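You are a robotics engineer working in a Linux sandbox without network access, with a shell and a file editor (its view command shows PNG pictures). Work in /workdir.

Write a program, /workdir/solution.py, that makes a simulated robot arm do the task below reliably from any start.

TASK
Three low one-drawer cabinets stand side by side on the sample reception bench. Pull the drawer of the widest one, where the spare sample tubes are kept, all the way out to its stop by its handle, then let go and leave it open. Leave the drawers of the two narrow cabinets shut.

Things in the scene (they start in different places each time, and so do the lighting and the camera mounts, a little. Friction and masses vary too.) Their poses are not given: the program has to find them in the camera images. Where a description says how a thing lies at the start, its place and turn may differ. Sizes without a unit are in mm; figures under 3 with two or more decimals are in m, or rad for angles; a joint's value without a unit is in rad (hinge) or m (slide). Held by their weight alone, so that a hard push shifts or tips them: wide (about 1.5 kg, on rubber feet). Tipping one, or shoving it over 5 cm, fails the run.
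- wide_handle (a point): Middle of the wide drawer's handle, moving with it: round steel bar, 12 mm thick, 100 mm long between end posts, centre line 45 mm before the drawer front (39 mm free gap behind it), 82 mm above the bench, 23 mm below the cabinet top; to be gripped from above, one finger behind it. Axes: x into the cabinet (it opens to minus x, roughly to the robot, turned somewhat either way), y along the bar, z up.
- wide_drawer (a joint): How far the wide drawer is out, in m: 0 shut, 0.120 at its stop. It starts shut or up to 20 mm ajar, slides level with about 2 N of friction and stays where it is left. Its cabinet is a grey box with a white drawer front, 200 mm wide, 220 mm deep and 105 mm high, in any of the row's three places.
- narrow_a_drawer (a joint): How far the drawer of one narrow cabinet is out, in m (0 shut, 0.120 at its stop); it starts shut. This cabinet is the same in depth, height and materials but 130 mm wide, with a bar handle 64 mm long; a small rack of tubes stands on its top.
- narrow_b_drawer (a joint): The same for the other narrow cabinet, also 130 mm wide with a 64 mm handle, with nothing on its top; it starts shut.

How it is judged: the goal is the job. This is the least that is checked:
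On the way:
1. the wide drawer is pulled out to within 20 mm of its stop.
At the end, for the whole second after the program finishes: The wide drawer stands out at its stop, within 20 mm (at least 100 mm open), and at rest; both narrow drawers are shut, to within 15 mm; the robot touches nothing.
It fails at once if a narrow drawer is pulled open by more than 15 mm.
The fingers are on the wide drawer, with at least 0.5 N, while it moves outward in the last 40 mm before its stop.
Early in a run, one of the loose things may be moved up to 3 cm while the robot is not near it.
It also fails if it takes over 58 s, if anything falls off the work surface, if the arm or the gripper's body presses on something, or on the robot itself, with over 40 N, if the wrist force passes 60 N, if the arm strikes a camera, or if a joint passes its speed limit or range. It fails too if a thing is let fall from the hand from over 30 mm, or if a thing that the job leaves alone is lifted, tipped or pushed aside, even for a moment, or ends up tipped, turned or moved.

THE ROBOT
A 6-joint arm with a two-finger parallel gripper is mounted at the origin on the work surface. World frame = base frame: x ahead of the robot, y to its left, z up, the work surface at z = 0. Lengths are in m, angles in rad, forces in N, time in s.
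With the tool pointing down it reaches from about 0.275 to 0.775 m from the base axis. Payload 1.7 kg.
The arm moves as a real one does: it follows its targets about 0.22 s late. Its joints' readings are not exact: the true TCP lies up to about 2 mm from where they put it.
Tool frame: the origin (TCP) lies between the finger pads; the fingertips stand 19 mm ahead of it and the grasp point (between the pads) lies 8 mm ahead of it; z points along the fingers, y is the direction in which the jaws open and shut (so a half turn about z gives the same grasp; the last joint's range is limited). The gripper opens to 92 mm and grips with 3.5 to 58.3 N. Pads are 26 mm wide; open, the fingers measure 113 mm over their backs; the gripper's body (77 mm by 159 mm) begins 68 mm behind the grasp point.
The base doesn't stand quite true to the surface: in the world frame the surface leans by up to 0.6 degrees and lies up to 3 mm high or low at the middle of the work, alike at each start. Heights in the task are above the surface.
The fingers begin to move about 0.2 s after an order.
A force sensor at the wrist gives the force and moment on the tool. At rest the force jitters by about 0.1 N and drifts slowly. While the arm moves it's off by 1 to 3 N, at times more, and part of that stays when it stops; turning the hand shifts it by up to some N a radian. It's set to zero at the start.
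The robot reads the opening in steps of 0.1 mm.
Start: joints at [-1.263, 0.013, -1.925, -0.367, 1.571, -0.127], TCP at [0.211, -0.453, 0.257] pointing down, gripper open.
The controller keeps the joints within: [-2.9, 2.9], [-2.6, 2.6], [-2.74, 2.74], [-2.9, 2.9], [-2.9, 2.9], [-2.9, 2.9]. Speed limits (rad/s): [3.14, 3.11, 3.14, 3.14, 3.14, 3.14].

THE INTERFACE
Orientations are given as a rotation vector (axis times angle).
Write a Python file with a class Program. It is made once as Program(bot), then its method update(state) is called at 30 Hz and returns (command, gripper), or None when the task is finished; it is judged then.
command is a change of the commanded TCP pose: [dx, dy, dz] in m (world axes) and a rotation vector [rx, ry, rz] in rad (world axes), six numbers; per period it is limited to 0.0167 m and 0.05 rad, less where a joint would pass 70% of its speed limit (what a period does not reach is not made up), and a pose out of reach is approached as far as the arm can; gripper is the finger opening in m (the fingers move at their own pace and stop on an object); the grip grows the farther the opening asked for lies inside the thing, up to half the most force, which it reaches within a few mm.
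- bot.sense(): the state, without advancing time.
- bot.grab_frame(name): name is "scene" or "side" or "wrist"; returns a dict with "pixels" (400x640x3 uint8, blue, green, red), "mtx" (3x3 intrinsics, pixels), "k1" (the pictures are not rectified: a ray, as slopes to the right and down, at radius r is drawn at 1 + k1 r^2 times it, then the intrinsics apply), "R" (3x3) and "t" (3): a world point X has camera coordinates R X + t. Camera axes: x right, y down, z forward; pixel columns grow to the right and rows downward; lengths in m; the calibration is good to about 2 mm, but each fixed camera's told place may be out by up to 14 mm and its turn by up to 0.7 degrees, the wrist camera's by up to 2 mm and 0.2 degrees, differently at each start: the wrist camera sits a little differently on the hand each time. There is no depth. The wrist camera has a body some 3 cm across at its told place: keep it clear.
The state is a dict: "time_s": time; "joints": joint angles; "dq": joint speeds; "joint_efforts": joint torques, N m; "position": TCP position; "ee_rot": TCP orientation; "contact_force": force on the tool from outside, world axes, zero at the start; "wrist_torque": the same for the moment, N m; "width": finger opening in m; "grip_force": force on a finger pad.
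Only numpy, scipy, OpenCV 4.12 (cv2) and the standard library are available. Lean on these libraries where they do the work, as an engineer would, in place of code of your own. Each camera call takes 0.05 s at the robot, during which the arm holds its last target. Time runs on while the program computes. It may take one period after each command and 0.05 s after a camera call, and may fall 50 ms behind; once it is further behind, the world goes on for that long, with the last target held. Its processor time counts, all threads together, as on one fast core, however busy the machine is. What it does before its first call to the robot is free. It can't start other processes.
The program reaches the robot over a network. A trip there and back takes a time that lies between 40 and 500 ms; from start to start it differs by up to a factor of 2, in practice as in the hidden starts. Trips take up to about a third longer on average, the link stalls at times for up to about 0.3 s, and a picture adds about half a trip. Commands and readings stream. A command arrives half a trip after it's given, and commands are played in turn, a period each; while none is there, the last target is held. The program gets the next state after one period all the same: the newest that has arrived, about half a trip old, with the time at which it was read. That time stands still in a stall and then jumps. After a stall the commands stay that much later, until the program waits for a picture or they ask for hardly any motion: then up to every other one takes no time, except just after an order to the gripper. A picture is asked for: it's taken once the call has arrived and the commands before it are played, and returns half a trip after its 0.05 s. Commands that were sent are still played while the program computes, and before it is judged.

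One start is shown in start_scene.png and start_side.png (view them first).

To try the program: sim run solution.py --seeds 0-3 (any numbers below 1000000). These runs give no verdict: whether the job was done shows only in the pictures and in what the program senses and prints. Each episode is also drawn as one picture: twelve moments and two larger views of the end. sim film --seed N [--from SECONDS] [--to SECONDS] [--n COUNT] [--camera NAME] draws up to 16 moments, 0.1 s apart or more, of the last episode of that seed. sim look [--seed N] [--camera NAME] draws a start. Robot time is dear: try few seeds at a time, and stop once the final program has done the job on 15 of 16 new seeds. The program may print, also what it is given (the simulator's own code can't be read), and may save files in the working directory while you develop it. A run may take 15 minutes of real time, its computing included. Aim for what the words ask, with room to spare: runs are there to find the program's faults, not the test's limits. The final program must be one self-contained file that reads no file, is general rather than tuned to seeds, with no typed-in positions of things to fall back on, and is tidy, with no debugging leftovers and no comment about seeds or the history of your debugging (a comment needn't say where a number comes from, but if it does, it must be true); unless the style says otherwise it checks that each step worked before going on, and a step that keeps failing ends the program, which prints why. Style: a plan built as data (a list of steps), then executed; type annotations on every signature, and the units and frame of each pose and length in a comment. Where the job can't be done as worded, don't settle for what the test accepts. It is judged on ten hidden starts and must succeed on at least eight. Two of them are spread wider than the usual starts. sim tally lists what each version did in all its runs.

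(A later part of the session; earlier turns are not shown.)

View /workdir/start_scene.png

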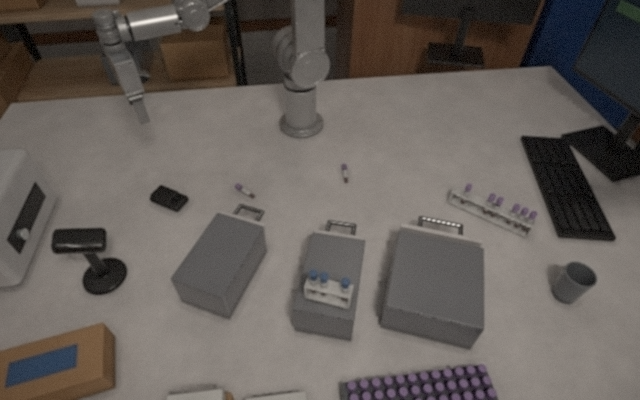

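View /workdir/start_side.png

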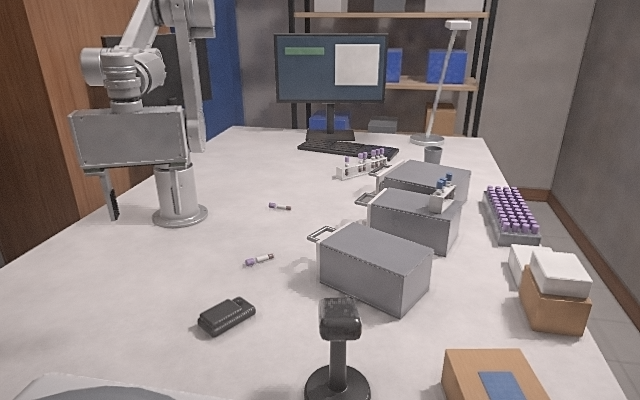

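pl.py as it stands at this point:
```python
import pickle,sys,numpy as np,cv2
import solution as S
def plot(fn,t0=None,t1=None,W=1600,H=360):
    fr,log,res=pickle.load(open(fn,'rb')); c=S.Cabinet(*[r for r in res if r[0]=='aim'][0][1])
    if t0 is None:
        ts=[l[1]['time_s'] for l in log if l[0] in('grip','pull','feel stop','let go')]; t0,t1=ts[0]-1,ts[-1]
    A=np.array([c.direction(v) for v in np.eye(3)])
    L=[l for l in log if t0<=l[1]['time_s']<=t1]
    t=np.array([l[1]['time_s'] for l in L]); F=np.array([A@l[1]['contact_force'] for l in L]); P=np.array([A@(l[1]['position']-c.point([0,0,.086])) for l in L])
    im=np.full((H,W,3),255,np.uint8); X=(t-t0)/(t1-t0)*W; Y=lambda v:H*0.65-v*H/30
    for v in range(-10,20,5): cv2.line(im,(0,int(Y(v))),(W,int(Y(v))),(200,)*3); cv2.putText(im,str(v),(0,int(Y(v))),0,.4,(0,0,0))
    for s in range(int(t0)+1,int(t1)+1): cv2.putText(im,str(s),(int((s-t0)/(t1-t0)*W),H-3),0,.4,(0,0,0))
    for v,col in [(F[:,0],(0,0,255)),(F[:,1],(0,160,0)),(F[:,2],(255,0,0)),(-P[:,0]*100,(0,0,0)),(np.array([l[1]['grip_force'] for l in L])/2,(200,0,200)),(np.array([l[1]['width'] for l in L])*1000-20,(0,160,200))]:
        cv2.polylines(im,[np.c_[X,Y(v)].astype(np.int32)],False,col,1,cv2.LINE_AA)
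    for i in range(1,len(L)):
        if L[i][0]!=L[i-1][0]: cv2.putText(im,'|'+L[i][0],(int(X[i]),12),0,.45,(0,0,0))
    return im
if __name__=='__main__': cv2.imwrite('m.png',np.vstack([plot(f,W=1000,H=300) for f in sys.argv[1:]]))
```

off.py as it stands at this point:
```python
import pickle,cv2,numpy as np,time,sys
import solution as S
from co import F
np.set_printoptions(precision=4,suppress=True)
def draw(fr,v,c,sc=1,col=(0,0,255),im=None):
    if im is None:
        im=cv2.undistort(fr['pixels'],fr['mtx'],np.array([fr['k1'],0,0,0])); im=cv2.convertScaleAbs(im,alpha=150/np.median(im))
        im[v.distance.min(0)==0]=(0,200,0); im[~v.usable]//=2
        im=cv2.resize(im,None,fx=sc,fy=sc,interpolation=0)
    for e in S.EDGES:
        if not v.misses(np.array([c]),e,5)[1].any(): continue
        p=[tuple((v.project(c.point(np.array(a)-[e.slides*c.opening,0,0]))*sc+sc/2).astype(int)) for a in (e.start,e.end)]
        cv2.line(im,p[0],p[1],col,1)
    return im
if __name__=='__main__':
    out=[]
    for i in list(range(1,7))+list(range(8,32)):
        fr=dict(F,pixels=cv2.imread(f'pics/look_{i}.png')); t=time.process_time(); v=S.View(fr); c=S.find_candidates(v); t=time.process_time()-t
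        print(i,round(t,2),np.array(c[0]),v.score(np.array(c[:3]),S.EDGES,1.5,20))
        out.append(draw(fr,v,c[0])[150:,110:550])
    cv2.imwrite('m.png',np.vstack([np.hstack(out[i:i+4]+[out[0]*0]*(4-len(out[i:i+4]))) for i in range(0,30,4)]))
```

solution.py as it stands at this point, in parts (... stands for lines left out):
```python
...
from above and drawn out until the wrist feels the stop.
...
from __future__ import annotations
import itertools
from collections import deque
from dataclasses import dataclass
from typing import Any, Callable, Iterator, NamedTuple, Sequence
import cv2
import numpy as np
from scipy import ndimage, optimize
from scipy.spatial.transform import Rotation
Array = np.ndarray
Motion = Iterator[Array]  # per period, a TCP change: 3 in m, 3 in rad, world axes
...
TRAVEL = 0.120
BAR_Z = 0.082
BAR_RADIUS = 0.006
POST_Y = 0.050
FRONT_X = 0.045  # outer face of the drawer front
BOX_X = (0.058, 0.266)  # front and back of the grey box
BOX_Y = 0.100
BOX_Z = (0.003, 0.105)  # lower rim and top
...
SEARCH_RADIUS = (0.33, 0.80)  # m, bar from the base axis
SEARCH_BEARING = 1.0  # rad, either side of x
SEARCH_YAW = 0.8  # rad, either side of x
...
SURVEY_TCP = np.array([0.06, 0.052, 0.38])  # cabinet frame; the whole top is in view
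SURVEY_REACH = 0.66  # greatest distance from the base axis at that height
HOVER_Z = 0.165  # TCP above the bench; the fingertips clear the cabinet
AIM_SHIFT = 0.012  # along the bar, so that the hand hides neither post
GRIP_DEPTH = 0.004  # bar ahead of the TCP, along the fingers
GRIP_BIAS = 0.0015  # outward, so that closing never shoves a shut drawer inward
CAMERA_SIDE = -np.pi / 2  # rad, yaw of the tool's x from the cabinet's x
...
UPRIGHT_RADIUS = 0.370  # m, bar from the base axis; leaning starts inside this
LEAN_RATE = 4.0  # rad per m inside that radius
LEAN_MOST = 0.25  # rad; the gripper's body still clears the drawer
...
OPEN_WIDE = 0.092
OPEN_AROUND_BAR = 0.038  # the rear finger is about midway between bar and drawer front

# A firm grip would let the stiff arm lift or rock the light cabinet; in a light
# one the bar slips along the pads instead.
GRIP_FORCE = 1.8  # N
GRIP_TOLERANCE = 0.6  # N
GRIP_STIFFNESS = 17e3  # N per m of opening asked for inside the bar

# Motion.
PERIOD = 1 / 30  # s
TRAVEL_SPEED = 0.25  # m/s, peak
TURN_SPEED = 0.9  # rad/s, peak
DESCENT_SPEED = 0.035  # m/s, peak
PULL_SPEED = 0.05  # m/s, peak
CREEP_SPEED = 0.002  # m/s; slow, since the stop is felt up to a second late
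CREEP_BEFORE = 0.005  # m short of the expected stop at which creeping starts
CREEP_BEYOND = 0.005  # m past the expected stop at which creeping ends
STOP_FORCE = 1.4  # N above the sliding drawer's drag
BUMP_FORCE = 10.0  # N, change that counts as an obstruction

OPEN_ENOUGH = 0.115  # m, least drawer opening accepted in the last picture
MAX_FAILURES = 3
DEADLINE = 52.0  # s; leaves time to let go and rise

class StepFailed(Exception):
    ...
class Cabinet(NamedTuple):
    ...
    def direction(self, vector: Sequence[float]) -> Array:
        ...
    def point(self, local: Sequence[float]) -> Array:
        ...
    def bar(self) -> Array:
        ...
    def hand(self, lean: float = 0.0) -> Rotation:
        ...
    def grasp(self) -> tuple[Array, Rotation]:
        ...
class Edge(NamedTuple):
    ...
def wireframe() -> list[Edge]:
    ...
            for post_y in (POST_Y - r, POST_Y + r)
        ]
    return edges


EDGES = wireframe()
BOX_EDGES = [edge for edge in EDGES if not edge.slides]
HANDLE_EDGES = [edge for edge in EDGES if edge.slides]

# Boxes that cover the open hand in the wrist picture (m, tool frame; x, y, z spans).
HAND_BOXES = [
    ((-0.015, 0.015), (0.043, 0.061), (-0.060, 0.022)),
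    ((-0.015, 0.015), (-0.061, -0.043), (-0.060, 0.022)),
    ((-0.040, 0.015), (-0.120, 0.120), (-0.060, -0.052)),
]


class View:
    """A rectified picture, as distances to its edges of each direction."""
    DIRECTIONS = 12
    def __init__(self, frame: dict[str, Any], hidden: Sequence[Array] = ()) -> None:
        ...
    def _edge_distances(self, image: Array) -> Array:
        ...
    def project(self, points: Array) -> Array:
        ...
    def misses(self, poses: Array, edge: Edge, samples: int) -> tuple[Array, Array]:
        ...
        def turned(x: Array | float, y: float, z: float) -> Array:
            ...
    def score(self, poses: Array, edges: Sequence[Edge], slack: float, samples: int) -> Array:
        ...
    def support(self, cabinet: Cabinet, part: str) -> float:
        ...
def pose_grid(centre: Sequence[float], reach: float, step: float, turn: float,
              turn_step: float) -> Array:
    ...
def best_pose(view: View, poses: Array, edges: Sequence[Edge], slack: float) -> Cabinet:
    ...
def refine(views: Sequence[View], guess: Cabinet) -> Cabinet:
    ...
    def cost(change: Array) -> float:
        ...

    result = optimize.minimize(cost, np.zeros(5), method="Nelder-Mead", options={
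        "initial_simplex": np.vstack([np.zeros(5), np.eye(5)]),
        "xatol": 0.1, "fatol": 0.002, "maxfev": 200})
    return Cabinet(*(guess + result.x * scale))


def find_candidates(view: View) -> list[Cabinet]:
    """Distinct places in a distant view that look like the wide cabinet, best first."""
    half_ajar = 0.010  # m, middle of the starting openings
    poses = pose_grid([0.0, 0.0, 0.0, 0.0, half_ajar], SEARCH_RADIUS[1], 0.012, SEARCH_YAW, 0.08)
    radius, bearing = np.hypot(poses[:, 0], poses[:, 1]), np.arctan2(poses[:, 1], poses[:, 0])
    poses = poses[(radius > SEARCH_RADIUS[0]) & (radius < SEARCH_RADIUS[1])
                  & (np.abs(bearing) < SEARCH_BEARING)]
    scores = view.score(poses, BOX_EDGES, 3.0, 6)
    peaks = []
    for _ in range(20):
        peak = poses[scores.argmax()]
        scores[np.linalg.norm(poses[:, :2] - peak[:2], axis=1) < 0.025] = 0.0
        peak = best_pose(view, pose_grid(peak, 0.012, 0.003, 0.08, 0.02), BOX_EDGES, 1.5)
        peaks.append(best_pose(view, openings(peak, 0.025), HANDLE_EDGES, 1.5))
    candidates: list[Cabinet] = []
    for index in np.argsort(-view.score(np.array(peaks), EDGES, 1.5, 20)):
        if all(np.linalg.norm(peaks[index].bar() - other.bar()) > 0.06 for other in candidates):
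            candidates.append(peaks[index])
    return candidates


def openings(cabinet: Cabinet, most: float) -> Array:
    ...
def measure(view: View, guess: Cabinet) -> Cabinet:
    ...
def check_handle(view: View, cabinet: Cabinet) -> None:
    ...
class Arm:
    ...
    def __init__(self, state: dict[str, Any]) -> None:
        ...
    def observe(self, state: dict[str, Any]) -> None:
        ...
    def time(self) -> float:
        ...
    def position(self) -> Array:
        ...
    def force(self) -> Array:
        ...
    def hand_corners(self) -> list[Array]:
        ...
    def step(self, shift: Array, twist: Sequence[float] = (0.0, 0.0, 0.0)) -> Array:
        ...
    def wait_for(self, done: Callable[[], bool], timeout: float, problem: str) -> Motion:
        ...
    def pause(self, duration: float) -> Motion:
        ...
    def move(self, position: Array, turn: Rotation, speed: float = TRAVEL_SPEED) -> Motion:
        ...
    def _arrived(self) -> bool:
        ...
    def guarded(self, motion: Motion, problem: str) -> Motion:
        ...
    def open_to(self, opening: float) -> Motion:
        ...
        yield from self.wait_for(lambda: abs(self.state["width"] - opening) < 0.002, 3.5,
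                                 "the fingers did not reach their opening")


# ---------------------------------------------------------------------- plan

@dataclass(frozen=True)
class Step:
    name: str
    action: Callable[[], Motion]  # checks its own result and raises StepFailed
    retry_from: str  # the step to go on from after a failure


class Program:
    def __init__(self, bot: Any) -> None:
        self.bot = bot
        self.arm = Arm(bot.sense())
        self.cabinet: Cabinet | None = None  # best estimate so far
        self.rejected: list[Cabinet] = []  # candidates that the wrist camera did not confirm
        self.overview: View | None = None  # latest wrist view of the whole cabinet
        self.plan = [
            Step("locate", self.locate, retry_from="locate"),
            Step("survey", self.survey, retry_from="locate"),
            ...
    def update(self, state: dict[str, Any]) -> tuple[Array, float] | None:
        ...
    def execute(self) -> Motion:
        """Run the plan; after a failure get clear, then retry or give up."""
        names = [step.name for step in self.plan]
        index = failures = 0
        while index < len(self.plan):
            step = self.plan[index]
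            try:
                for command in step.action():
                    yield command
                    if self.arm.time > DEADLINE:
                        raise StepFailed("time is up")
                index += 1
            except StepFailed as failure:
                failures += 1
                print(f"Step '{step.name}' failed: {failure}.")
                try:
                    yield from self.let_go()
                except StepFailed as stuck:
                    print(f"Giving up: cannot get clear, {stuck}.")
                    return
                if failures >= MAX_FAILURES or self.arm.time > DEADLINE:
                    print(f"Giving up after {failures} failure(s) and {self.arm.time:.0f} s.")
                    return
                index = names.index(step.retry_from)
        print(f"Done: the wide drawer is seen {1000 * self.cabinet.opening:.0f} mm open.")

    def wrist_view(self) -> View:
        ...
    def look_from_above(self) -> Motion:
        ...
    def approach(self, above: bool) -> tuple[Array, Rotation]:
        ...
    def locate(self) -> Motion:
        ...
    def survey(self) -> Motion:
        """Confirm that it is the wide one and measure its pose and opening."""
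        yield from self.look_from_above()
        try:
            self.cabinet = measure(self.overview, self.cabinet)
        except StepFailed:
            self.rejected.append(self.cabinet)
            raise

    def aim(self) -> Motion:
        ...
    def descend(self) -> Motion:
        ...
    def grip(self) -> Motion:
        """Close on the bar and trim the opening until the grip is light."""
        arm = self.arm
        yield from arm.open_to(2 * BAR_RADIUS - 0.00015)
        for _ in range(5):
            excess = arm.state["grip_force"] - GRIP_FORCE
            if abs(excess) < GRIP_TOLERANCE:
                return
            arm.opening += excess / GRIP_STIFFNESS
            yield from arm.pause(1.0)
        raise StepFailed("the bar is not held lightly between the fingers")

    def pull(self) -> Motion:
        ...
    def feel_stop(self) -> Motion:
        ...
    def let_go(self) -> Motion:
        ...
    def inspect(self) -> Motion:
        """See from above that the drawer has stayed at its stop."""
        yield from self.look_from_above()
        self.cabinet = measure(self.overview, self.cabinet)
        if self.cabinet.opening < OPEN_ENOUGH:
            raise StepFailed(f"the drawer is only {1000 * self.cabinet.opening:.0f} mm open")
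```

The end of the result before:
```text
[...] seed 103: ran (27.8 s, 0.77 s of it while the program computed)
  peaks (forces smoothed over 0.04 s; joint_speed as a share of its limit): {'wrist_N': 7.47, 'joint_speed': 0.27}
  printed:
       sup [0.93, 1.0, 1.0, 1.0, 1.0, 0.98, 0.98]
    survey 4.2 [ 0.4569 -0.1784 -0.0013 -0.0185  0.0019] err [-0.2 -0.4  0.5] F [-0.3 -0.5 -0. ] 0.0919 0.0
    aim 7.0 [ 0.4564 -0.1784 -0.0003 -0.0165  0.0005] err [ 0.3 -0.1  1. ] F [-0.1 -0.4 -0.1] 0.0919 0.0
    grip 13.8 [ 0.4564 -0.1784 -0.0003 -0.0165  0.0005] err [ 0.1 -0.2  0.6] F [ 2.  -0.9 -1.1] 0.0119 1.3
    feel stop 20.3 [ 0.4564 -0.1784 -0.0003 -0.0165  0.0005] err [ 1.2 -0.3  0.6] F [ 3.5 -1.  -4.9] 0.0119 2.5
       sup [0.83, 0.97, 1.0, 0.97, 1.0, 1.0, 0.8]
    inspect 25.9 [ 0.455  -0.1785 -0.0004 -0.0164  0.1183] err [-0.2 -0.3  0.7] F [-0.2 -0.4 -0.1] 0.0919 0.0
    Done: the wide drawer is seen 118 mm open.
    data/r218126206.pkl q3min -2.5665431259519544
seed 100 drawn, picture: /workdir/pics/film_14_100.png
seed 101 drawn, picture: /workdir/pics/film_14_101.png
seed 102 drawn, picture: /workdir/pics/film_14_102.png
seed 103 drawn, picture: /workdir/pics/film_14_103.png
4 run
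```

```bash
cd /workdir; python3 pl.py data/r*; cat > sn.py <<'E'
import pickle,glob,numpy as np,solution as S
np.set_printoptions(precision=2,suppress=True,linewidth=200)
for fn in sorted(glob.glob('old/r218*')+glob.glob('data/r*')):
    fr,log,res=pickle.load(open(fn,'rb')); c=S.Cabinet(*[r for r in res if r[0]=='aim'][0][1]); u=c.direction([1,0,0])
    i0=[i for i,l in enumerate(log) if l[0]=='feel stop'][0]
    F=np.array([l[1]['contact_force']@u for l in log]); G=np.array([l[1]['grip_force'] for l in log])
    Fs=np.convolve(F,np.ones(6)/6)[:len(F)]; d=Fs[i0:i0+230]-Fs[i0]
    k=np.argmax(d>0.9); print(fn,'noise before',d[:k-6].max().round(2),'k',k,'plateau',d[k+6:k+14].mean().round(2),'grip',G[i0].round(2),G[i0+k+8].round(2))
E
python3 sn.py
```

View /workdir/m.png

```text
data/r218126206.pkl noise before 0.24 k 68 plateau 3.37 grip 1.98 2.57
data/r218127402.pkl noise before 0.15 k 70 plateau 2.03 grip 2.02 2.31
data/r218130058.pkl noise before 0.07 k 85 plateau 1.29 grip 2.01 2.12
data/r218130868.pkl noise before 0.14 k 101 plateau 2.07 grip 2.09 2.29
old/r218014630.pkl noise before 0.06 k 103 plateau 2.24 grip 2.08 2.53
old/r218016055.pkl noise before 0.11 k 85 plateau 1.72 grip 2.0 2.26
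old/r218016490.pkl noise before 0.15 k 105 plateau 2.89 grip 1.98 2.52
old/r218017359.pkl noise before 0.21 k 104 plateau 2.38 grip 1.95 2.28
old/r218081048.pkl noise before 0.21 k 97 plateau 2.23 grip 2.05 2.45
```

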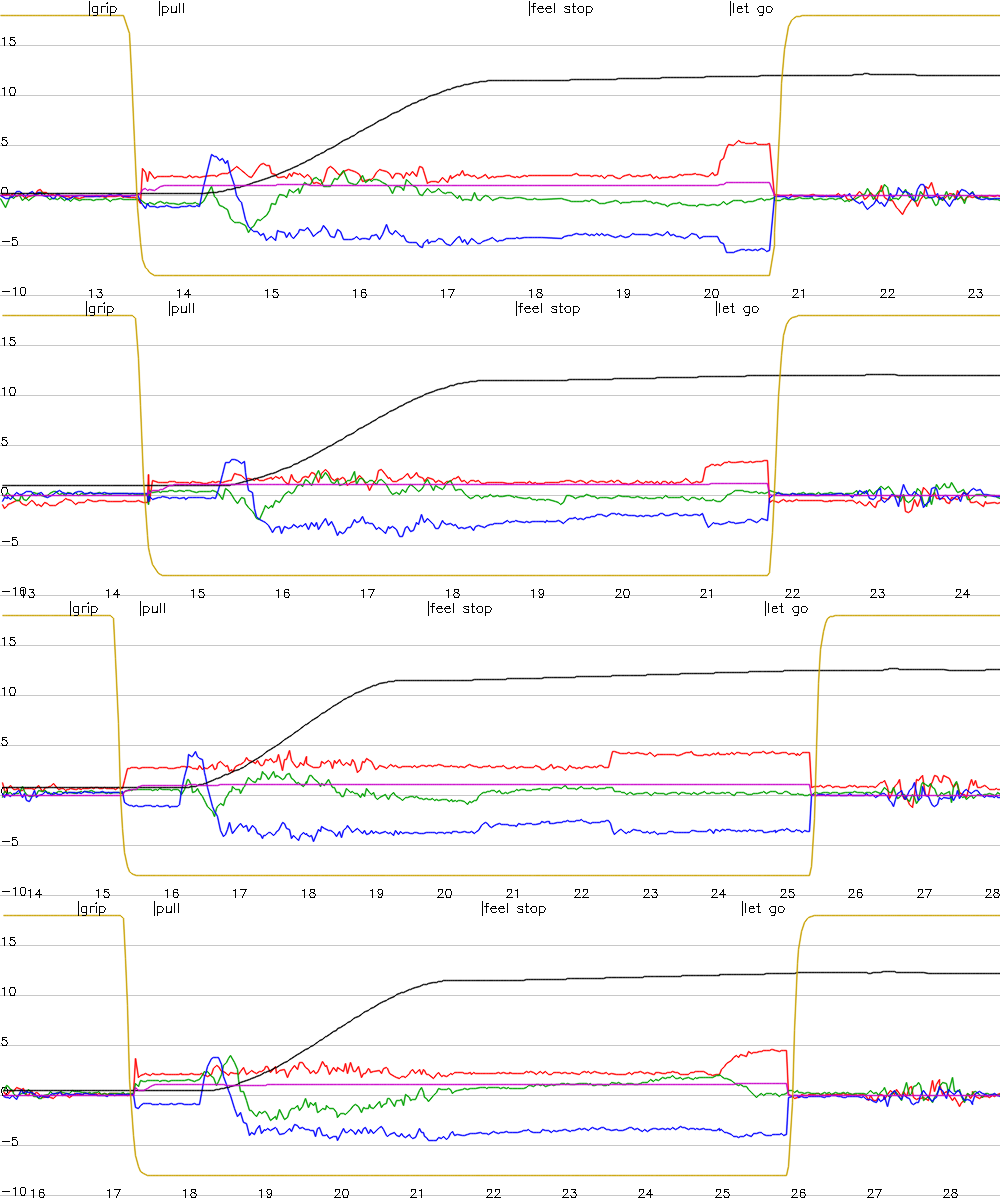

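```bash
cd /workdir; python3 - <<'E'
s=open('solution.py').read()
def rep(a,b):
    global s
    assert s.count(a)==1,a
    s=s.replace(a,b)
rep('STOP_FORCE = 1.4','STOP_FORCE = 0.75')
rep('2 * BAR_RADIUS - 0.00015','2 * BAR_RADIUS - GRIP_SQUEEZE')
rep('GRIP_STIFFNESS =','GRIP_SQUEEZE = 0.00015  # m inside the bar, first try\nGRIP_STIFFNESS =')
rep('''        self.cabinet = measure(self.overview, self.cabinet)
        if self.cabinet.opening < OPEN_ENOUGH:
            raise StepFailed(f"the drawer is only {1000 * self.cabinet.opening:.0f} mm open")
''','''        before, self.cabinet = self.cabinet, measure(self.overview, self.cabinet)
        if self.cabinet.opening < OPEN_ENOUGH:
            raise StepFailed(f"the drawer is only {1000 * self.cabinet.opening:.0f} mm open")
        shift = np.hypot(self.cabinet.x - before.x, self.cabinet.y - before.y)  # m
        print(f"The wide drawer is {1000 * self.cabinet.opening:.0f} mm open; "
              f"its cabinet moved {1000 * shift:.0f} mm.")
''')
rep('''        print(f"Done: the wide drawer is seen {1000 * self.cabinet.opening:.0f} mm open.")
''','')
rep('''class Step:
''','''class Step:
    """One entry of the plan."""

''')
rep('''class Program:
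''','''class Program:
    """Builds the plan and plays it, one command per period."""

''')
open('solution.py','w').write(s)
E
sed -n '1,80p;285,600p' solution.py; sim run solution.py --seeds 200-207
```

```text
"""Pull the drawer of the widest of three cabinets out to its stop.

The wide cabinet is found by matching its wireframe to image edges: roughly in
the scene camera, then exactly in two wrist views. The bar is gripped lightly
from above and drawn out until the wrist feels the stop.

Units are m, rad, N and s unless a comment says otherwise. Frames:
  world    the robot's base: x ahead, y left, z up, the bench near z = 0;
  cabinet  origin on the bench below the middle of the shut drawer's bar,
           x into the cabinet, y along the bar, z up;
  tool     origin at the TCP, z along the fingers, y across the jaws.
"""
from __future__ import annotations

import itertools
from collections import deque
from dataclasses import dataclass
from typing import Any, Callable, Iterator, NamedTuple, Sequence

import cv2
import numpy as np
from scipy import ndimage, optimize
from scipy.spatial.transform import Rotation

Array = np.ndarray
Motion = Iterator[Array]  # per period, a TCP change: 3 in m, 3 in rad, world axes

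# The wide cabinet (m, cabinet frame, drawer shut).
TRAVEL = 0.120
BAR_Z = 0.082
BAR_RADIUS = 0.006
POST_Y = 0.050
FRONT_X = 0.045  # outer face of the drawer front
BOX_X = (0.058, 0.266)  # front and back of the grey box
BOX_Y = 0.100
BOX_Z = (0.003, 0.105)  # lower rim and top

# Where a cabinet is looked for (world frame).
SEARCH_RADIUS = (0.33, 0.80)  # m, bar from the base axis
SEARCH_BEARING = 1.0  # rad, either side of x
SEARCH_YAW = 0.8  # rad, either side of x

# Hand poses (m).
SURVEY_TCP = np.array([0.06, 0.052, 0.38])  # cabinet frame; the whole top is in view
SURVEY_REACH = 0.66  # greatest distance from the base axis at that height
HOVER_Z = 0.165  # TCP above the bench; the fingertips clear the cabinet
AIM_SHIFT = 0.012  # along the bar, so that the hand hides neither post
GRIP_DEPTH = 0.004  # bar ahead of the TCP, along the fingers
GRIP_BIAS = 0.0015  # outward, so that closing never shoves a shut drawer inward
CAMERA_SIDE = -np.pi / 2  # rad, yaw of the tool's x from the cabinet's x

# Close to the base the elbow would fold to its limit, so the hand leans away from it.
UPRIGHT_RADIUS = 0.370  # m, bar from the base axis; leaning starts inside this
LEAN_RATE = 4.0  # rad per m inside that radius
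LEAN_MOST = 0.25  # rad; the gripper's body still clears the drawer

# Finger openings (m).
OPEN_WIDE = 0.092
OPEN_AROUND_BAR = 0.038  # the rear finger is about midway between bar and drawer front

# A firm grip would let the stiff arm lift or rock the light cabinet; in a light
# one the bar slips along the pads instead.
GRIP_FORCE = 1.8  # N
GRIP_TOLERANCE = 0.6  # N
GRIP_SQUEEZE = 0.00015  # m inside the bar, first try
GRIP_STIFFNESS = 17e3  # N per m of opening asked for inside the bar

# Motion.
PERIOD = 1 / 30  # s
TRAVEL_SPEED = 0.25  # m/s, peak
TURN_SPEED = 0.9  # rad/s, peak
DESCENT_SPEED = 0.035  # m/s, peak
PULL_SPEED = 0.05  # m/s, peak
CREEP_SPEED = 0.002  # m/s; slow, since the stop is felt up to a second late
CREEP_BEFORE = 0.005  # m short of the expected stop at which creeping starts
CREEP_BEYOND = 0.005  # m past the expected stop at which creeping ends
STOP_FORCE = 0.75  # N above the sliding drawer's drag
BUMP_FORCE = 10.0  # N, change that counts as an obstruction

OPEN_ENOUGH = 0.115  # m, least drawer opening accepted in the last picture
    radius, bearing = np.hypot(poses[:, 0], poses[:, 1]), np.arctan2(poses[:, 1], poses[:, 0])
    poses = poses[(radius > SEARCH_RADIUS[0]) & (radius < SEARCH_RADIUS[1])
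                  & (np.abs(bearing) < SEARCH_BEARING)]
    scores = view.score(poses, BOX_EDGES, 3.0, 6)
    peaks = []
    for _ in range(20):
        peak = poses[scores.argmax()]
        scores[np.linalg.norm(poses[:, :2] - peak[:2], axis=1) < 0.025] = 0.0
        peak = best_pose(view, pose_grid(peak, 0.012, 0.003, 0.08, 0.02), BOX_EDGES, 1.5)
        peaks.append(best_pose(view, openings(peak, 0.025), HANDLE_EDGES, 1.5))
    candidates: list[Cabinet] = []
    for index in np.argsort(-view.score(np.array(peaks), EDGES, 1.5, 20)):
        if all(np.linalg.norm(peaks[index].bar() - other.bar()) > 0.06 for other in candidates):
            candidates.append(peaks[index])
    return candidates


def openings(cabinet: Cabinet, most: float) -> Array:
    """The same pose with every drawer opening up to `most` (m)."""
    return np.array([cabinet._replace(opening=value) for value in np.arange(-0.004, most, 0.001)])


def measure(view: View, guess: Cabinet) -> Cabinet:
    """Fit the cabinet in a wrist view of its whole top; fail unless every part matches."""
    cabinet = best_pose(view, pose_grid(guess, 0.07, 0.005, 0.18, 0.03), BOX_EDGES, 4.0)
    cabinet = best_pose(view, pose_grid(cabinet, 0.006, 0.0015, 0.03, 0.006), BOX_EDGES, 2.0)
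    cabinet = best_pose(view, openings(cabinet, TRAVEL + 0.008), HANDLE_EDGES, 2.0)
    cabinet = refine([view], cabinet)
    sides = [view.support(cabinet, f"top {side}") for side in ("front", "back", "left", "right")]
    if np.mean(sides) < 0.6:
        raise StepFailed(f"no top of the wide cabinet's size in view (match {np.mean(sides):.2f})")
    check_handle(view, cabinet)
    return cabinet


def check_handle(view: View, cabinet: Cabinet) -> None:
    """Fail unless the bar and both posts are seen where the wide handle has them."""
    parts = [view.support(cabinet, part) for part in ("bar", "left post", "right post")]
    if min(parts) < 0.35 or np.mean(parts) < 0.67:
        raise StepFailed(f"no handle of the wide drawer's size in view (match {np.mean(parts):.2f})")


# -------------------------------------------------------------------- motion

class Arm:
    """Moves the commanded pose and watches the delayed readings."""

    def __init__(self, state: dict[str, Any]) -> None:
        self.state = state
        self.forces: deque[Array] = deque([state["contact_force"]], maxlen=6)  # N, world
        self.target = np.array(state["position"])  # m, world; commanded TCP
        self.turn = Rotation.from_rotvec(state["ee_rot"])  # world; commanded tool
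        self.opening = OPEN_WIDE  # m, commanded

    def observe(self, state: dict[str, Any]) -> None:
        if state["time_s"] > self.state["time_s"]:
            self.forces.append(state["contact_force"])
        self.state = state

    @property
    def time(self) -> float:
        """Time (s) of the newest reading."""
        return self.state["time_s"]

    @property
    def position(self) -> Array:
        """Sensed TCP position (m, world)."""
        return self.state["position"]

    @property
    def force(self) -> Array:
        """Smoothed force on the tool (N, world)."""
        return np.mean(self.forces, axis=0)

    def hand_corners(self) -> list[Array]:
        """Corners (m, world) of the boxes that cover the open hand."""
        turn = Rotation.from_rotvec(self.state["ee_rot"])
        return [self.position + turn.apply(list(itertools.product(*box))) for box in HAND_BOXES]

    def step(self, shift: Array, twist: Sequence[float] = (0.0, 0.0, 0.0)) -> Array:
        """Book and return one period's command (m and rad, world axes)."""
        self.target = self.target + shift
        self.turn = Rotation.from_rotvec(twist) * self.turn
        return np.concatenate([shift, twist])

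    def wait_for(self, done: Callable[[], bool], timeout: float, problem: str) -> Motion:
        """Hold until `done` has been true for 0.2 s of readings."""
        start = since = self.time
        while self.time - since < 0.2:
            if self.time - start > timeout:
                raise StepFailed(problem)
            yield np.zeros(6)
            if not done():
                since = self.time

    def pause(self, duration: float) -> Motion:
        """Hold for `duration` (s)."""
        for _ in range(round(duration / PERIOD)):
            yield np.zeros(6)

    def move(self, position: Array, turn: Rotation, speed: float = TRAVEL_SPEED) -> Motion:
        """Go straight to a TCP position (m, world) and orientation, and come to rest."""
        shift, twist = position - self.target, (turn * self.turn.inv()).as_rotvec()
        duration = 1.5 * max(np.linalg.norm(shift) / speed, np.linalg.norm(twist) / TURN_SPEED, 0.3)
        phase = np.linspace(0.0, 1.0, int(duration / PERIOD) + 2)
        for share in np.diff(phase**2 * (3 - 2 * phase)):
            yield self.step(shift * share, twist * share)
        yield from self.wait_for(self._arrived, 3.0, "the arm did not reach its target")

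    def _arrived(self) -> bool:
        off_turn = (Rotation.from_rotvec(self.state["ee_rot"]) * self.turn.inv()).magnitude()
        return bool(np.linalg.norm(self.position - self.target) < 0.006 and off_turn < 0.02
                    and np.abs(self.state["dq"]).max() < 0.02)

    def guarded(self, motion: Motion, problem: str) -> Motion:
        """Play a motion, but take back its unsensed part and fail at a bump."""
        baseline = self.force
        for command in motion:
            yield command
            if np.linalg.norm(self.force - baseline) > BUMP_FORCE:
                back = self.position - self.target
                for _ in range(5):
                    yield self.step(back / 5)
                raise StepFailed(problem)

    def open_to(self, opening: float) -> Motion:
        """Set the finger opening (m) and wait until it is reached."""
        self.opening = opening
        yield from self.wait_for(lambda: abs(self.state["width"] - opening) < 0.002, 3.5,
                                 "the fingers did not reach their opening")


# ---------------------------------------------------------------------- plan

@dataclass(frozen=True)
class Step:
    """One entry of the plan."""

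    name: str
    action: Callable[[], Motion]  # checks its own result and raises StepFailed
    retry_from: str  # the step to go on from after a failure


class Program:
    """Builds the plan and plays it, one command per period."""

    def __init__(self, bot: Any) -> None:
        self.bot = bot
        self.arm = Arm(bot.sense())
        self.cabinet: Cabinet | None = None  # best estimate so far
        self.rejected: list[Cabinet] = []  # candidates that the wrist camera did not confirm
        self.overview: View | None = None  # latest wrist view of the whole cabinet
        self.plan = [
            Step("locate", self.locate, retry_from="locate"),
            Step("survey", self.survey, retry_from="locate"),
            Step("aim", self.aim, retry_from="survey"),
            Step("descend", self.descend, retry_from="survey"),
            Step("grip", self.grip, retry_from="survey"),
            Step("pull", self.pull, retry_from="survey"),
            Step("feel stop", self.feel_stop, retry_from="survey"),
            Step("let go", self.let_go, retry_from="let go"),
            Step("inspect", self.inspect, retry_from="survey"),
        ]
        self.commands = self.execute()

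    def update(self, state: dict[str, Any]) -> tuple[Array, float] | None:
        self.arm.observe(state)
        command = next(self.commands, None)
        return None if command is None else (command, self.arm.opening)

    def execute(self) -> Motion:
        """Run the plan; after a failure get clear, then retry or give up."""
        names = [step.name for step in self.plan]
        index = failures = 0
        while index < len(self.plan):
            step = self.plan[index]
            try:
                for command in step.action():
                    yield command
                    if self.arm.time > DEADLINE:
                        raise StepFailed("time is up")
                index += 1
            except StepFailed as failure:
                failures += 1
                print(f"Step '{step.name}' failed: {failure}.")
                try:
                    yield from self.let_go()
                except StepFailed as stuck:
                    print(f"Giving up: cannot get clear, {stuck}.")
                    return
                if failures >= MAX_FAILURES or self.arm.time > DEADLINE:
                    print(f"Giving up after {failures} failure(s) and {self.arm.time:.0f} s.")
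                    return
                index = names.index(step.retry_from)

    def wrist_view(self) -> View:
        return View(self.bot.grab_frame("wrist"), self.arm.hand_corners())

    def look_from_above(self) -> Motion:
        """Take the overview, backing off along the drawer's line if it is out of reach."""
        position = self.cabinet.point(SURVEY_TCP)
        inward = self.cabinet.direction([1.0, 0.0, 0.0])
        ahead = position @ inward
        aside_squared = position[:2] @ position[:2] - ahead**2
        position -= inward * max(0.0, ahead - np.sqrt(max(0.0, SURVEY_REACH**2 - aside_squared)))
        self.arm.opening = OPEN_WIDE
        yield from self.arm.move(position, self.cabinet.hand())
        self.overview = self.wrist_view()

    def approach(self, above: bool) -> tuple[Array, Rotation]:
        """World TCP position (m) and orientation around the bar, or straight above it."""
        position, hand = self.cabinet._replace(opening=self.cabinet.opening + GRIP_BIAS).grasp()
        if above:
            position[2] = self.cabinet.z + HOVER_Z
        return position, hand

    def locate(self) -> Motion:
        """Pick the likeliest wide cabinet in the scene camera."""
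        for candidate in find_candidates(View(self.bot.grab_frame("scene"))):
            if all(np.linalg.norm(candidate.bar() - old.bar()) > 0.04 for old in self.rejected):
                self.cabinet = candidate
                yield from self.arm.pause(PERIOD)
                return
        raise StepFailed("the scene camera shows no wide cabinet")

    def survey(self) -> Motion:
        """Confirm that it is the wide one and measure its pose and opening."""
        yield from self.look_from_above()
        try:
            self.cabinet = measure(self.overview, self.cabinet)
        except StepFailed:
            self.rejected.append(self.cabinet)
            raise

    def aim(self) -> Motion:
        """From just above the bar, check that nothing has moved and sharpen the pose."""
        position, hand = self.approach(above=True)
        yield from self.arm.move(position + self.cabinet.direction([0.0, AIM_SHIFT, 0.0]), hand)
        close = self.wrist_view()
        seen = best_pose(close, pose_grid(self.cabinet, 0.036, 0.002, 0.04, 0.02), EDGES, 3.0)
        if np.linalg.norm(seen.bar() - self.cabinet.bar()) > 0.006:
            raise StepFailed("the handle is no longer where it was measured")
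        self.cabinet = refine([self.overview, close], self.cabinet)
        check_handle(close, self.cabinet)

    def descend(self) -> Motion:
        """Lower the fingers on either side of the bar."""
        arm = self.arm
        arm.opening = OPEN_AROUND_BAR
        yield from arm.move(*self.approach(above=True))
        yield from arm.open_to(OPEN_AROUND_BAR)
        yield from arm.guarded(arm.move(*self.approach(above=False), DESCENT_SPEED),
                               "the fingers met something on the way down")

    def grip(self) -> Motion:
        """Close on the bar and trim the opening until the grip is light."""
        arm = self.arm
        yield from arm.open_to(2 * BAR_RADIUS - GRIP_SQUEEZE)
        for _ in range(5):
            excess = arm.state["grip_force"] - GRIP_FORCE
            if abs(excess) < GRIP_TOLERANCE:
                return
            arm.opening += excess / GRIP_STIFFNESS
            yield from arm.pause(1.0)
        raise StepFailed("the bar is not held lightly between the fingers")

    def pull(self) -> Motion:
        """Draw the drawer out to a little short of its stop."""
        arm = self.arm
        goal = self.cabinet._replace(opening=TRAVEL - CREEP_BEFORE)
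        yield from arm.guarded(arm.move(*goal.grasp(), PULL_SPEED), "the drawer is stuck")
        yield from arm.wait_for(lambda: arm.state["grip_force"] > 0.3, 1.0,
                                "the bar slipped out of the fingers")

    def feel_stop(self) -> Motion:
        """Creep on until the stop pulls back, but not so far as to drag the cabinet along."""
        arm, outward = self.arm, self.cabinet.direction([-1.0, 0.0, 0.0])
        baseline, start = arm.force, arm.target
        while (baseline - arm.force) @ outward < STOP_FORCE:
            if (arm.position - start) @ outward > CREEP_BEFORE + CREEP_BEYOND:
                print("No stop was felt; the last picture decides whether the drawer is out.")
                return
            yield arm.step(outward * CREEP_SPEED * PERIOD)

    def let_go(self) -> Motion:
        """Open the fingers if they are down at the handle, and rise straight up."""
        arm = self.arm
        if arm.target[2] < HOVER_Z - 0.02:
            yield from arm.open_to(OPEN_AROUND_BAR)
            yield from arm.move(np.append(arm.target[:2], HOVER_Z + 0.02), arm.turn, 2 * PULL_SPEED)

    def inspect(self) -> Motion:
        """See from above that the drawer has stayed at its stop."""
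        yield from self.look_from_above()
        before, self.cabinet = self.cabinet, measure(self.overview, self.cabinet)
        if self.cabinet.opening < OPEN_ENOUGH:
            raise StepFailed(f"the drawer is only {1000 * self.cabinet.opening:.0f} mm open")
        shift = np.hypot(self.cabinet.x - before.x, self.cabinet.y - before.y)  # m
        print(f"The wide drawer is {1000 * self.cabinet.opening:.0f} mm open; "
              f"its cabinet moved {1000 * shift:.0f} mm.")
seed 200: ran (31.62 s, 0.62 s of it while the program computed)
  peaks (forces smoothed over 0.04 s; joint_speed as a share of its limit): {'wrist_N': 6.2, 'joint_speed': 0.32}
  printed:
    The wide drawer is 120 mm open; its cabinet moved 2 mm.
seed 201: ran (53.65 s, 0.96 s of it while the program computed)
  peaks (forces smoothed over 0.04 s; joint_speed as a share of its limit): {'wrist_N': 4.85, 'joint_speed': 0.31}
  printed:
    Step 'inspect' failed: the drawer is only 56 mm open.
    Step 'aim' failed: the handle is no longer where it was measured.
    Step 'let go' failed: time is up.
    Giving up after 3 failure(s) and 52 s.
seed 202: ran (35.38 s, 0.62 s of it while the program computed)
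  peaks (forces smoothed over 0.04 s; joint_speed as a share of its limit): {'wrist_N': 4.72, 'joint_speed': 0.35}
  printed:
    The wide drawer is 118 mm open; its cabinet moved 3 mm.
seed 203: ran (31.67 s, 0.64 s of it while the program computed)
  peaks (forces smoothed over 0.04 s; joint_speed as a share of its limit): {'wrist_N': 7.21, 'joint_speed': 0.32}
  printed:
    The wide drawer is 118 mm open; its cabinet moved 1 mm.
seed 204: ran (30.36 s, 0.61 s of it while the program computed)
  peaks (forces smoothed over 0.04 s; joint_speed as a share of its limit): {'wrist_N': 6.89, 'joint_speed': 0.33}
  printed:
    The wide drawer is 121 mm open; its cabinet moved 1 mm.
seed 205: ran (30.08 s, 0.63 s of it while the program computed)
  peaks (forces smoothed over 0.04 s; joint_speed as a share of its limit): {'wrist_N': 5.33, 'joint_speed': 0.3}
  printed:
    The wide drawer is 122 mm open; its cabinet moved 2 mm.
seed 206: ran (31.24 s, 0.66 s of it while the program computed)
  peaks (forces smoothed over 0.04 s; joint_speed as a share of its limit): {'wrist_N': 6.5, 'joint_speed': 0.35}
  printed:
    The wide drawer is 118 mm open; its cabinet moved 2 mm.
seed 207: ran (53.74 s, 0.92 s of it while the program computed)
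  peaks (forces smoothed over 0.04 s; joint_speed as a share of its limit): {'wrist_N': 6.14, 'joint_speed': 0.31}
  printed:
    Step 'inspect' failed: the drawer is only 42 mm open.
    Step 'inspect' failed: time is up.
    Giving up after 2 failure(s) and 52 s.
seed 200 drawn, picture: /workdir/pics/film_22_200.png
seed 201 drawn, picture: /workdir/pics/film_22_201.png
seed 202 drawn, picture: /workdir/pics/film_22_202.png
seed 203 drawn, picture: /workdir/pics/film_22_203.png
seed 204 drawn, picture: /workdir/pics/film_22_204.png
seed 205 drawn, picture: /workdir/pics/film_22_205.png
seed 206 drawn, picture: /workdir/pics/film_22_206.png
seed 207 drawn, picture: /workdir/pics/film_22_207.png
8 run
```

View /workdir/pics/film_22_201.png

View /workdir/pics/film_22_207.png

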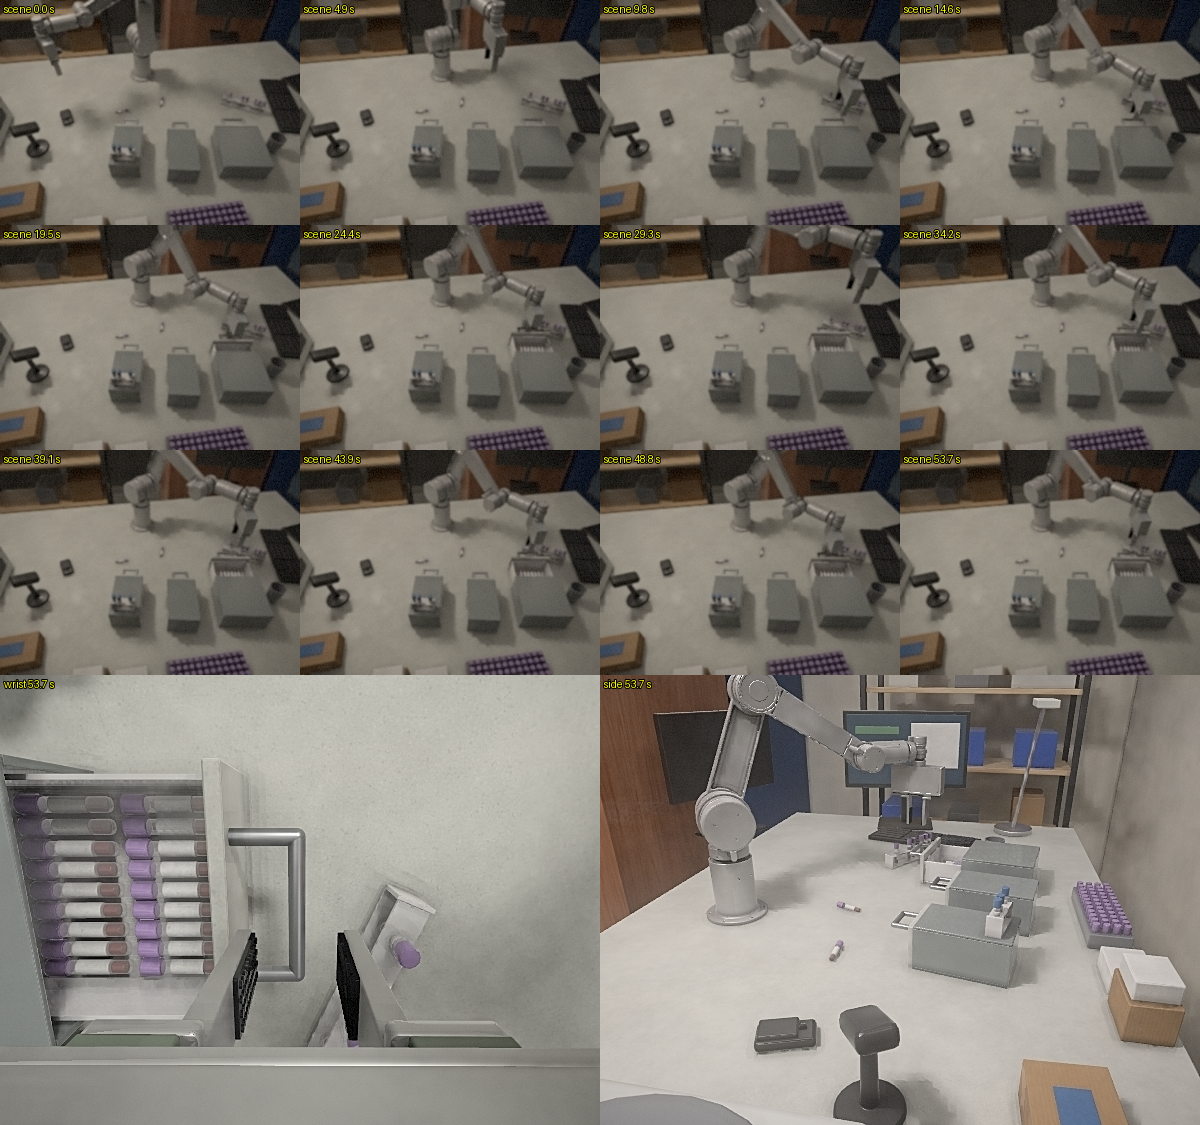

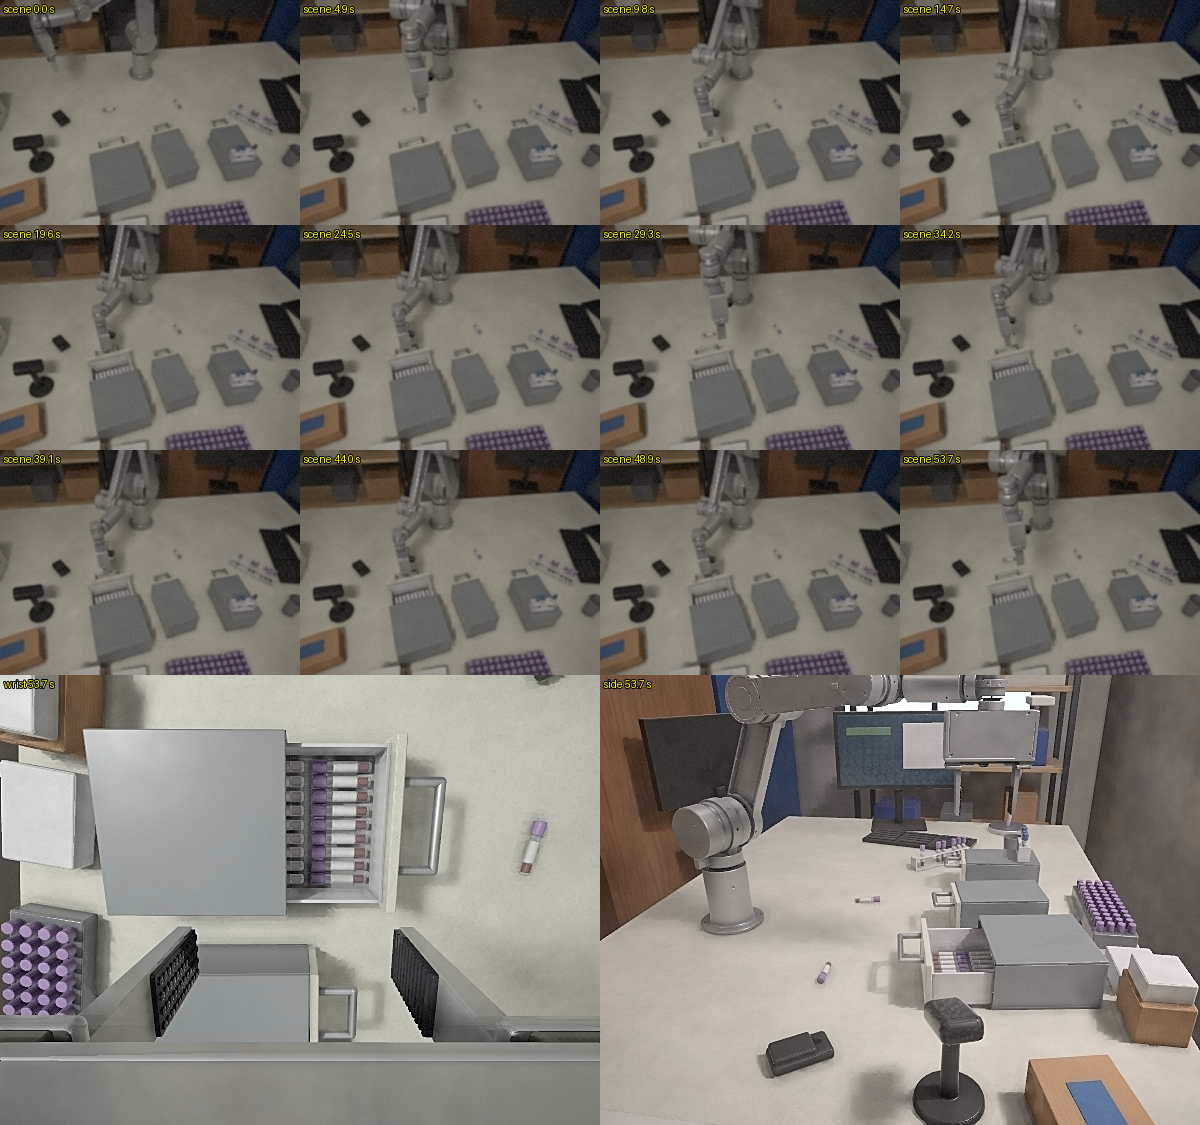

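```bash
cd /workdir; python3 - <<'E'
s=open('solution.py').read()
def rep(a,b):
    global s
    assert s.count(a)==1,a
    s=s.replace(a,b)
rep('''HANDLE_EDGES = [edge for edge in EDGES if edge.slides]
''','''HANDLE_EDGES = [edge for edge in EDGES if edge.slides]
# Lines across the empty space between the posts. Edges there tell the rows of
# tubes in the open drawer from the handle, which they otherwise resemble.
GAP_LINES = [Edge("gap", (2 * BAR_RADIUS, y, BAR_Z), (FRONT_X - BAR_RADIUS, y, BAR_Z), slides=True)
             for y in np.linspace(-0.6 * POST_Y, 0.6 * POST_Y, 9)]
''')
rep('''        peaks.append(best_pose(view, openings(peak, 0.025), HANDLE_EDGES, 1.5))''','''        peaks.append(fit_opening(view, peak, 0.025))''')
a=s.index('def openings('); b=s.index('def measure(')
s=s[:a]+s[b:]
rep('def find_candidates(','''def fit_opening(view: View, cabinet: Cabinet, most: float) -> Cabinet:
    """The same pose with the opening, up to `most` (m), that best explains the handle."""
    poses = np.array([cabinet._replace(opening=value) for value in np.arange(-0.004, most, 0.001)])
    scores = view.score(poses, HANDLE_EDGES, 2.0, 16) - 0.5 * view.score(poses, GAP_LINES, 2.0, 8)
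    return Cabinet(*poses[scores.argmax()])


def find_candidates(''')
rep('''best_pose(view, openings(cabinet, TRAVEL + 0.008), HANDLE_EDGES, 2.0)''','fit_opening(view, cabinet, TRAVEL + 0.008)')
open('solution.py','w').write(s)
E
cat > mg.py <<'E'
from off import *
import glob
for fn in sorted(glob.glob('old/r*')+glob.glob('data/r*')):
    fr,log,res=pickle.load(open(fn,'rb'))
    if res[-1][0]!='inspect': continue
    out=[]
    for f,c in ((fr[-3],[r for r in res if r[0]=='survey'][-1][1]),(fr[-1],res[-1][1])):
        v=S.View(f[1],f[2]); c=S.Cabinet(*c); q=np.arange(-.004,.128,.001); P=np.array([c._replace(opening=x) for x in q])
        h=v.score(P,S.HANDLE_EDGES,2.,16); g=v.score(P,S.GAP_LINES,2.,8); near=abs(q-c.opening)<.015
        out.append([(h-w*g)[near].max()-(h-w*g)[~near].max() for w in (0,.5,1)]+[S.measure(v,c).opening])
    print(fn,np.round(out,3).ravel())
E
python3 mg.py;  OMP_NUM_THREADS=1 python3 off.py | cut -c1-48 | paste - - -
```

```text
data/r218126206.pkl [0.395 0.395 0.394 0.002 0.132 0.367 0.372 0.118]
data/r218127402.pkl [0.436 0.435 0.434 0.01  0.144 0.45  0.478 0.119]
data/r218130058.pkl [0.411 0.406 0.4   0.007 0.131 0.428 0.445 0.12 ]
data/r218130868.pkl [0.321 0.333 0.345 0.003 0.188 0.347 0.284 0.12 ]
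old/r217774409.pkl [0.18  0.431 0.464 0.12  0.126 0.365 0.44  0.122]
old/r217875960.pkl [0.431 0.43  0.429 0.008 0.139 0.402 0.423 0.119]
old/r218014630.pkl [0.331 0.316 0.302 0.017 0.178 0.413 0.413 0.121]
old/r218016055.pkl [0.398 0.391 0.384 0.005 0.135 0.37  0.445 0.121]
old/r218016490.pkl [0.275 0.277 0.28  0.019 0.242 0.428 0.429 0.12 ]
old/r218017359.pkl [0.377 0.371 0.343 0.013 0.138 0.32  0.354 0.119]
old/r218081048.pkl [0.317 0.316 0.315 0.017 0.172 0.401 0.408 0.121]
1 0.36 [ 0.544 -0.254  0.     0.06   0.014] [0.6	2 0.33 [0.457 0.115 0.    0.32  0.008] [0.6484 0	3 0.32 [ 0.469  0.097  0.    -0.4    0.018] [0.6
4 0.32 [ 0.463  0.34   0.    -0.04   0.024] [0.6	5 0.34 [ 0.625  0.013  0.    -0.14   0.024] [0.6	6 0.34 [ 0.553 -0.149  0.     0.14   0.015] [0.6
8 0.33 [ 0.601 -0.275  0.    -0.02   0.024] [0.6	9 0.33 [ 0.61  -0.344  0.     0.1    0.024] [0.4	10 0.32 [ 0.469  0.007  0.    -0.04   0.009] [0.
11 0.36 [ 0.394 -0.188  0.    -0.14   0.003] [0.	12 0.33 [ 0.448 -0.098  0.    -0.32   0.017] [0.	13 0.33 [ 0.442  0.094  0.    -0.08   0.016] [0.
14 0.32 [ 0.526 -0.323  0.    -0.14   0.023] [0.	15 0.34 [ 0.577 -0.275  0.    -0.12  -0.003] [0.	16 0.35 [0.505 0.355 0.    0.06  0.021] [0.5667 
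17 0.33 [ 0.535  0.001  0.    -0.24   0.01 ] [0.	18 0.36 [ 0.478 -0.26   0.     0.06  -0.002] [0.	19 0.34 [ 0.607  0.088  0.    -0.04   0.009] [0.
20 0.34 [ 0.571  0.037  0.    -0.14   0.022] [0.	21 0.34 [0.361 0.241 0.    0.28  0.001] [0.6429 	22 0.34 [ 0.469  0.028  0.    -0.24   0.01 ] [0.
23 0.37 [ 0.625 -0.155  0.     0.1    0.012] [0.	24 0.37 [ 0.565 -0.233  0.     0.04   0.   ] [0.	25 0.31 [ 0.601  0.154  0.    -0.16   0.015] [0.
26 0.3 [0.475 0.004 0.    0.36  0.019] [0.6464 0	27 0.34 [ 0.544 -0.332  0.    -0.04   0.024] [0.	28 0.34 [0.427 0.166 0.    0.38  0.004] [0.7148 
29 0.32 [ 0.523 -0.029  0.     0.32   0.002] [0.	30 0.33 [ 0.46   0.175  0.    -0.06   0.012] [0.	31 0.32 [ 0.514  0.073  0.    -0.38   0.004] [0.
```

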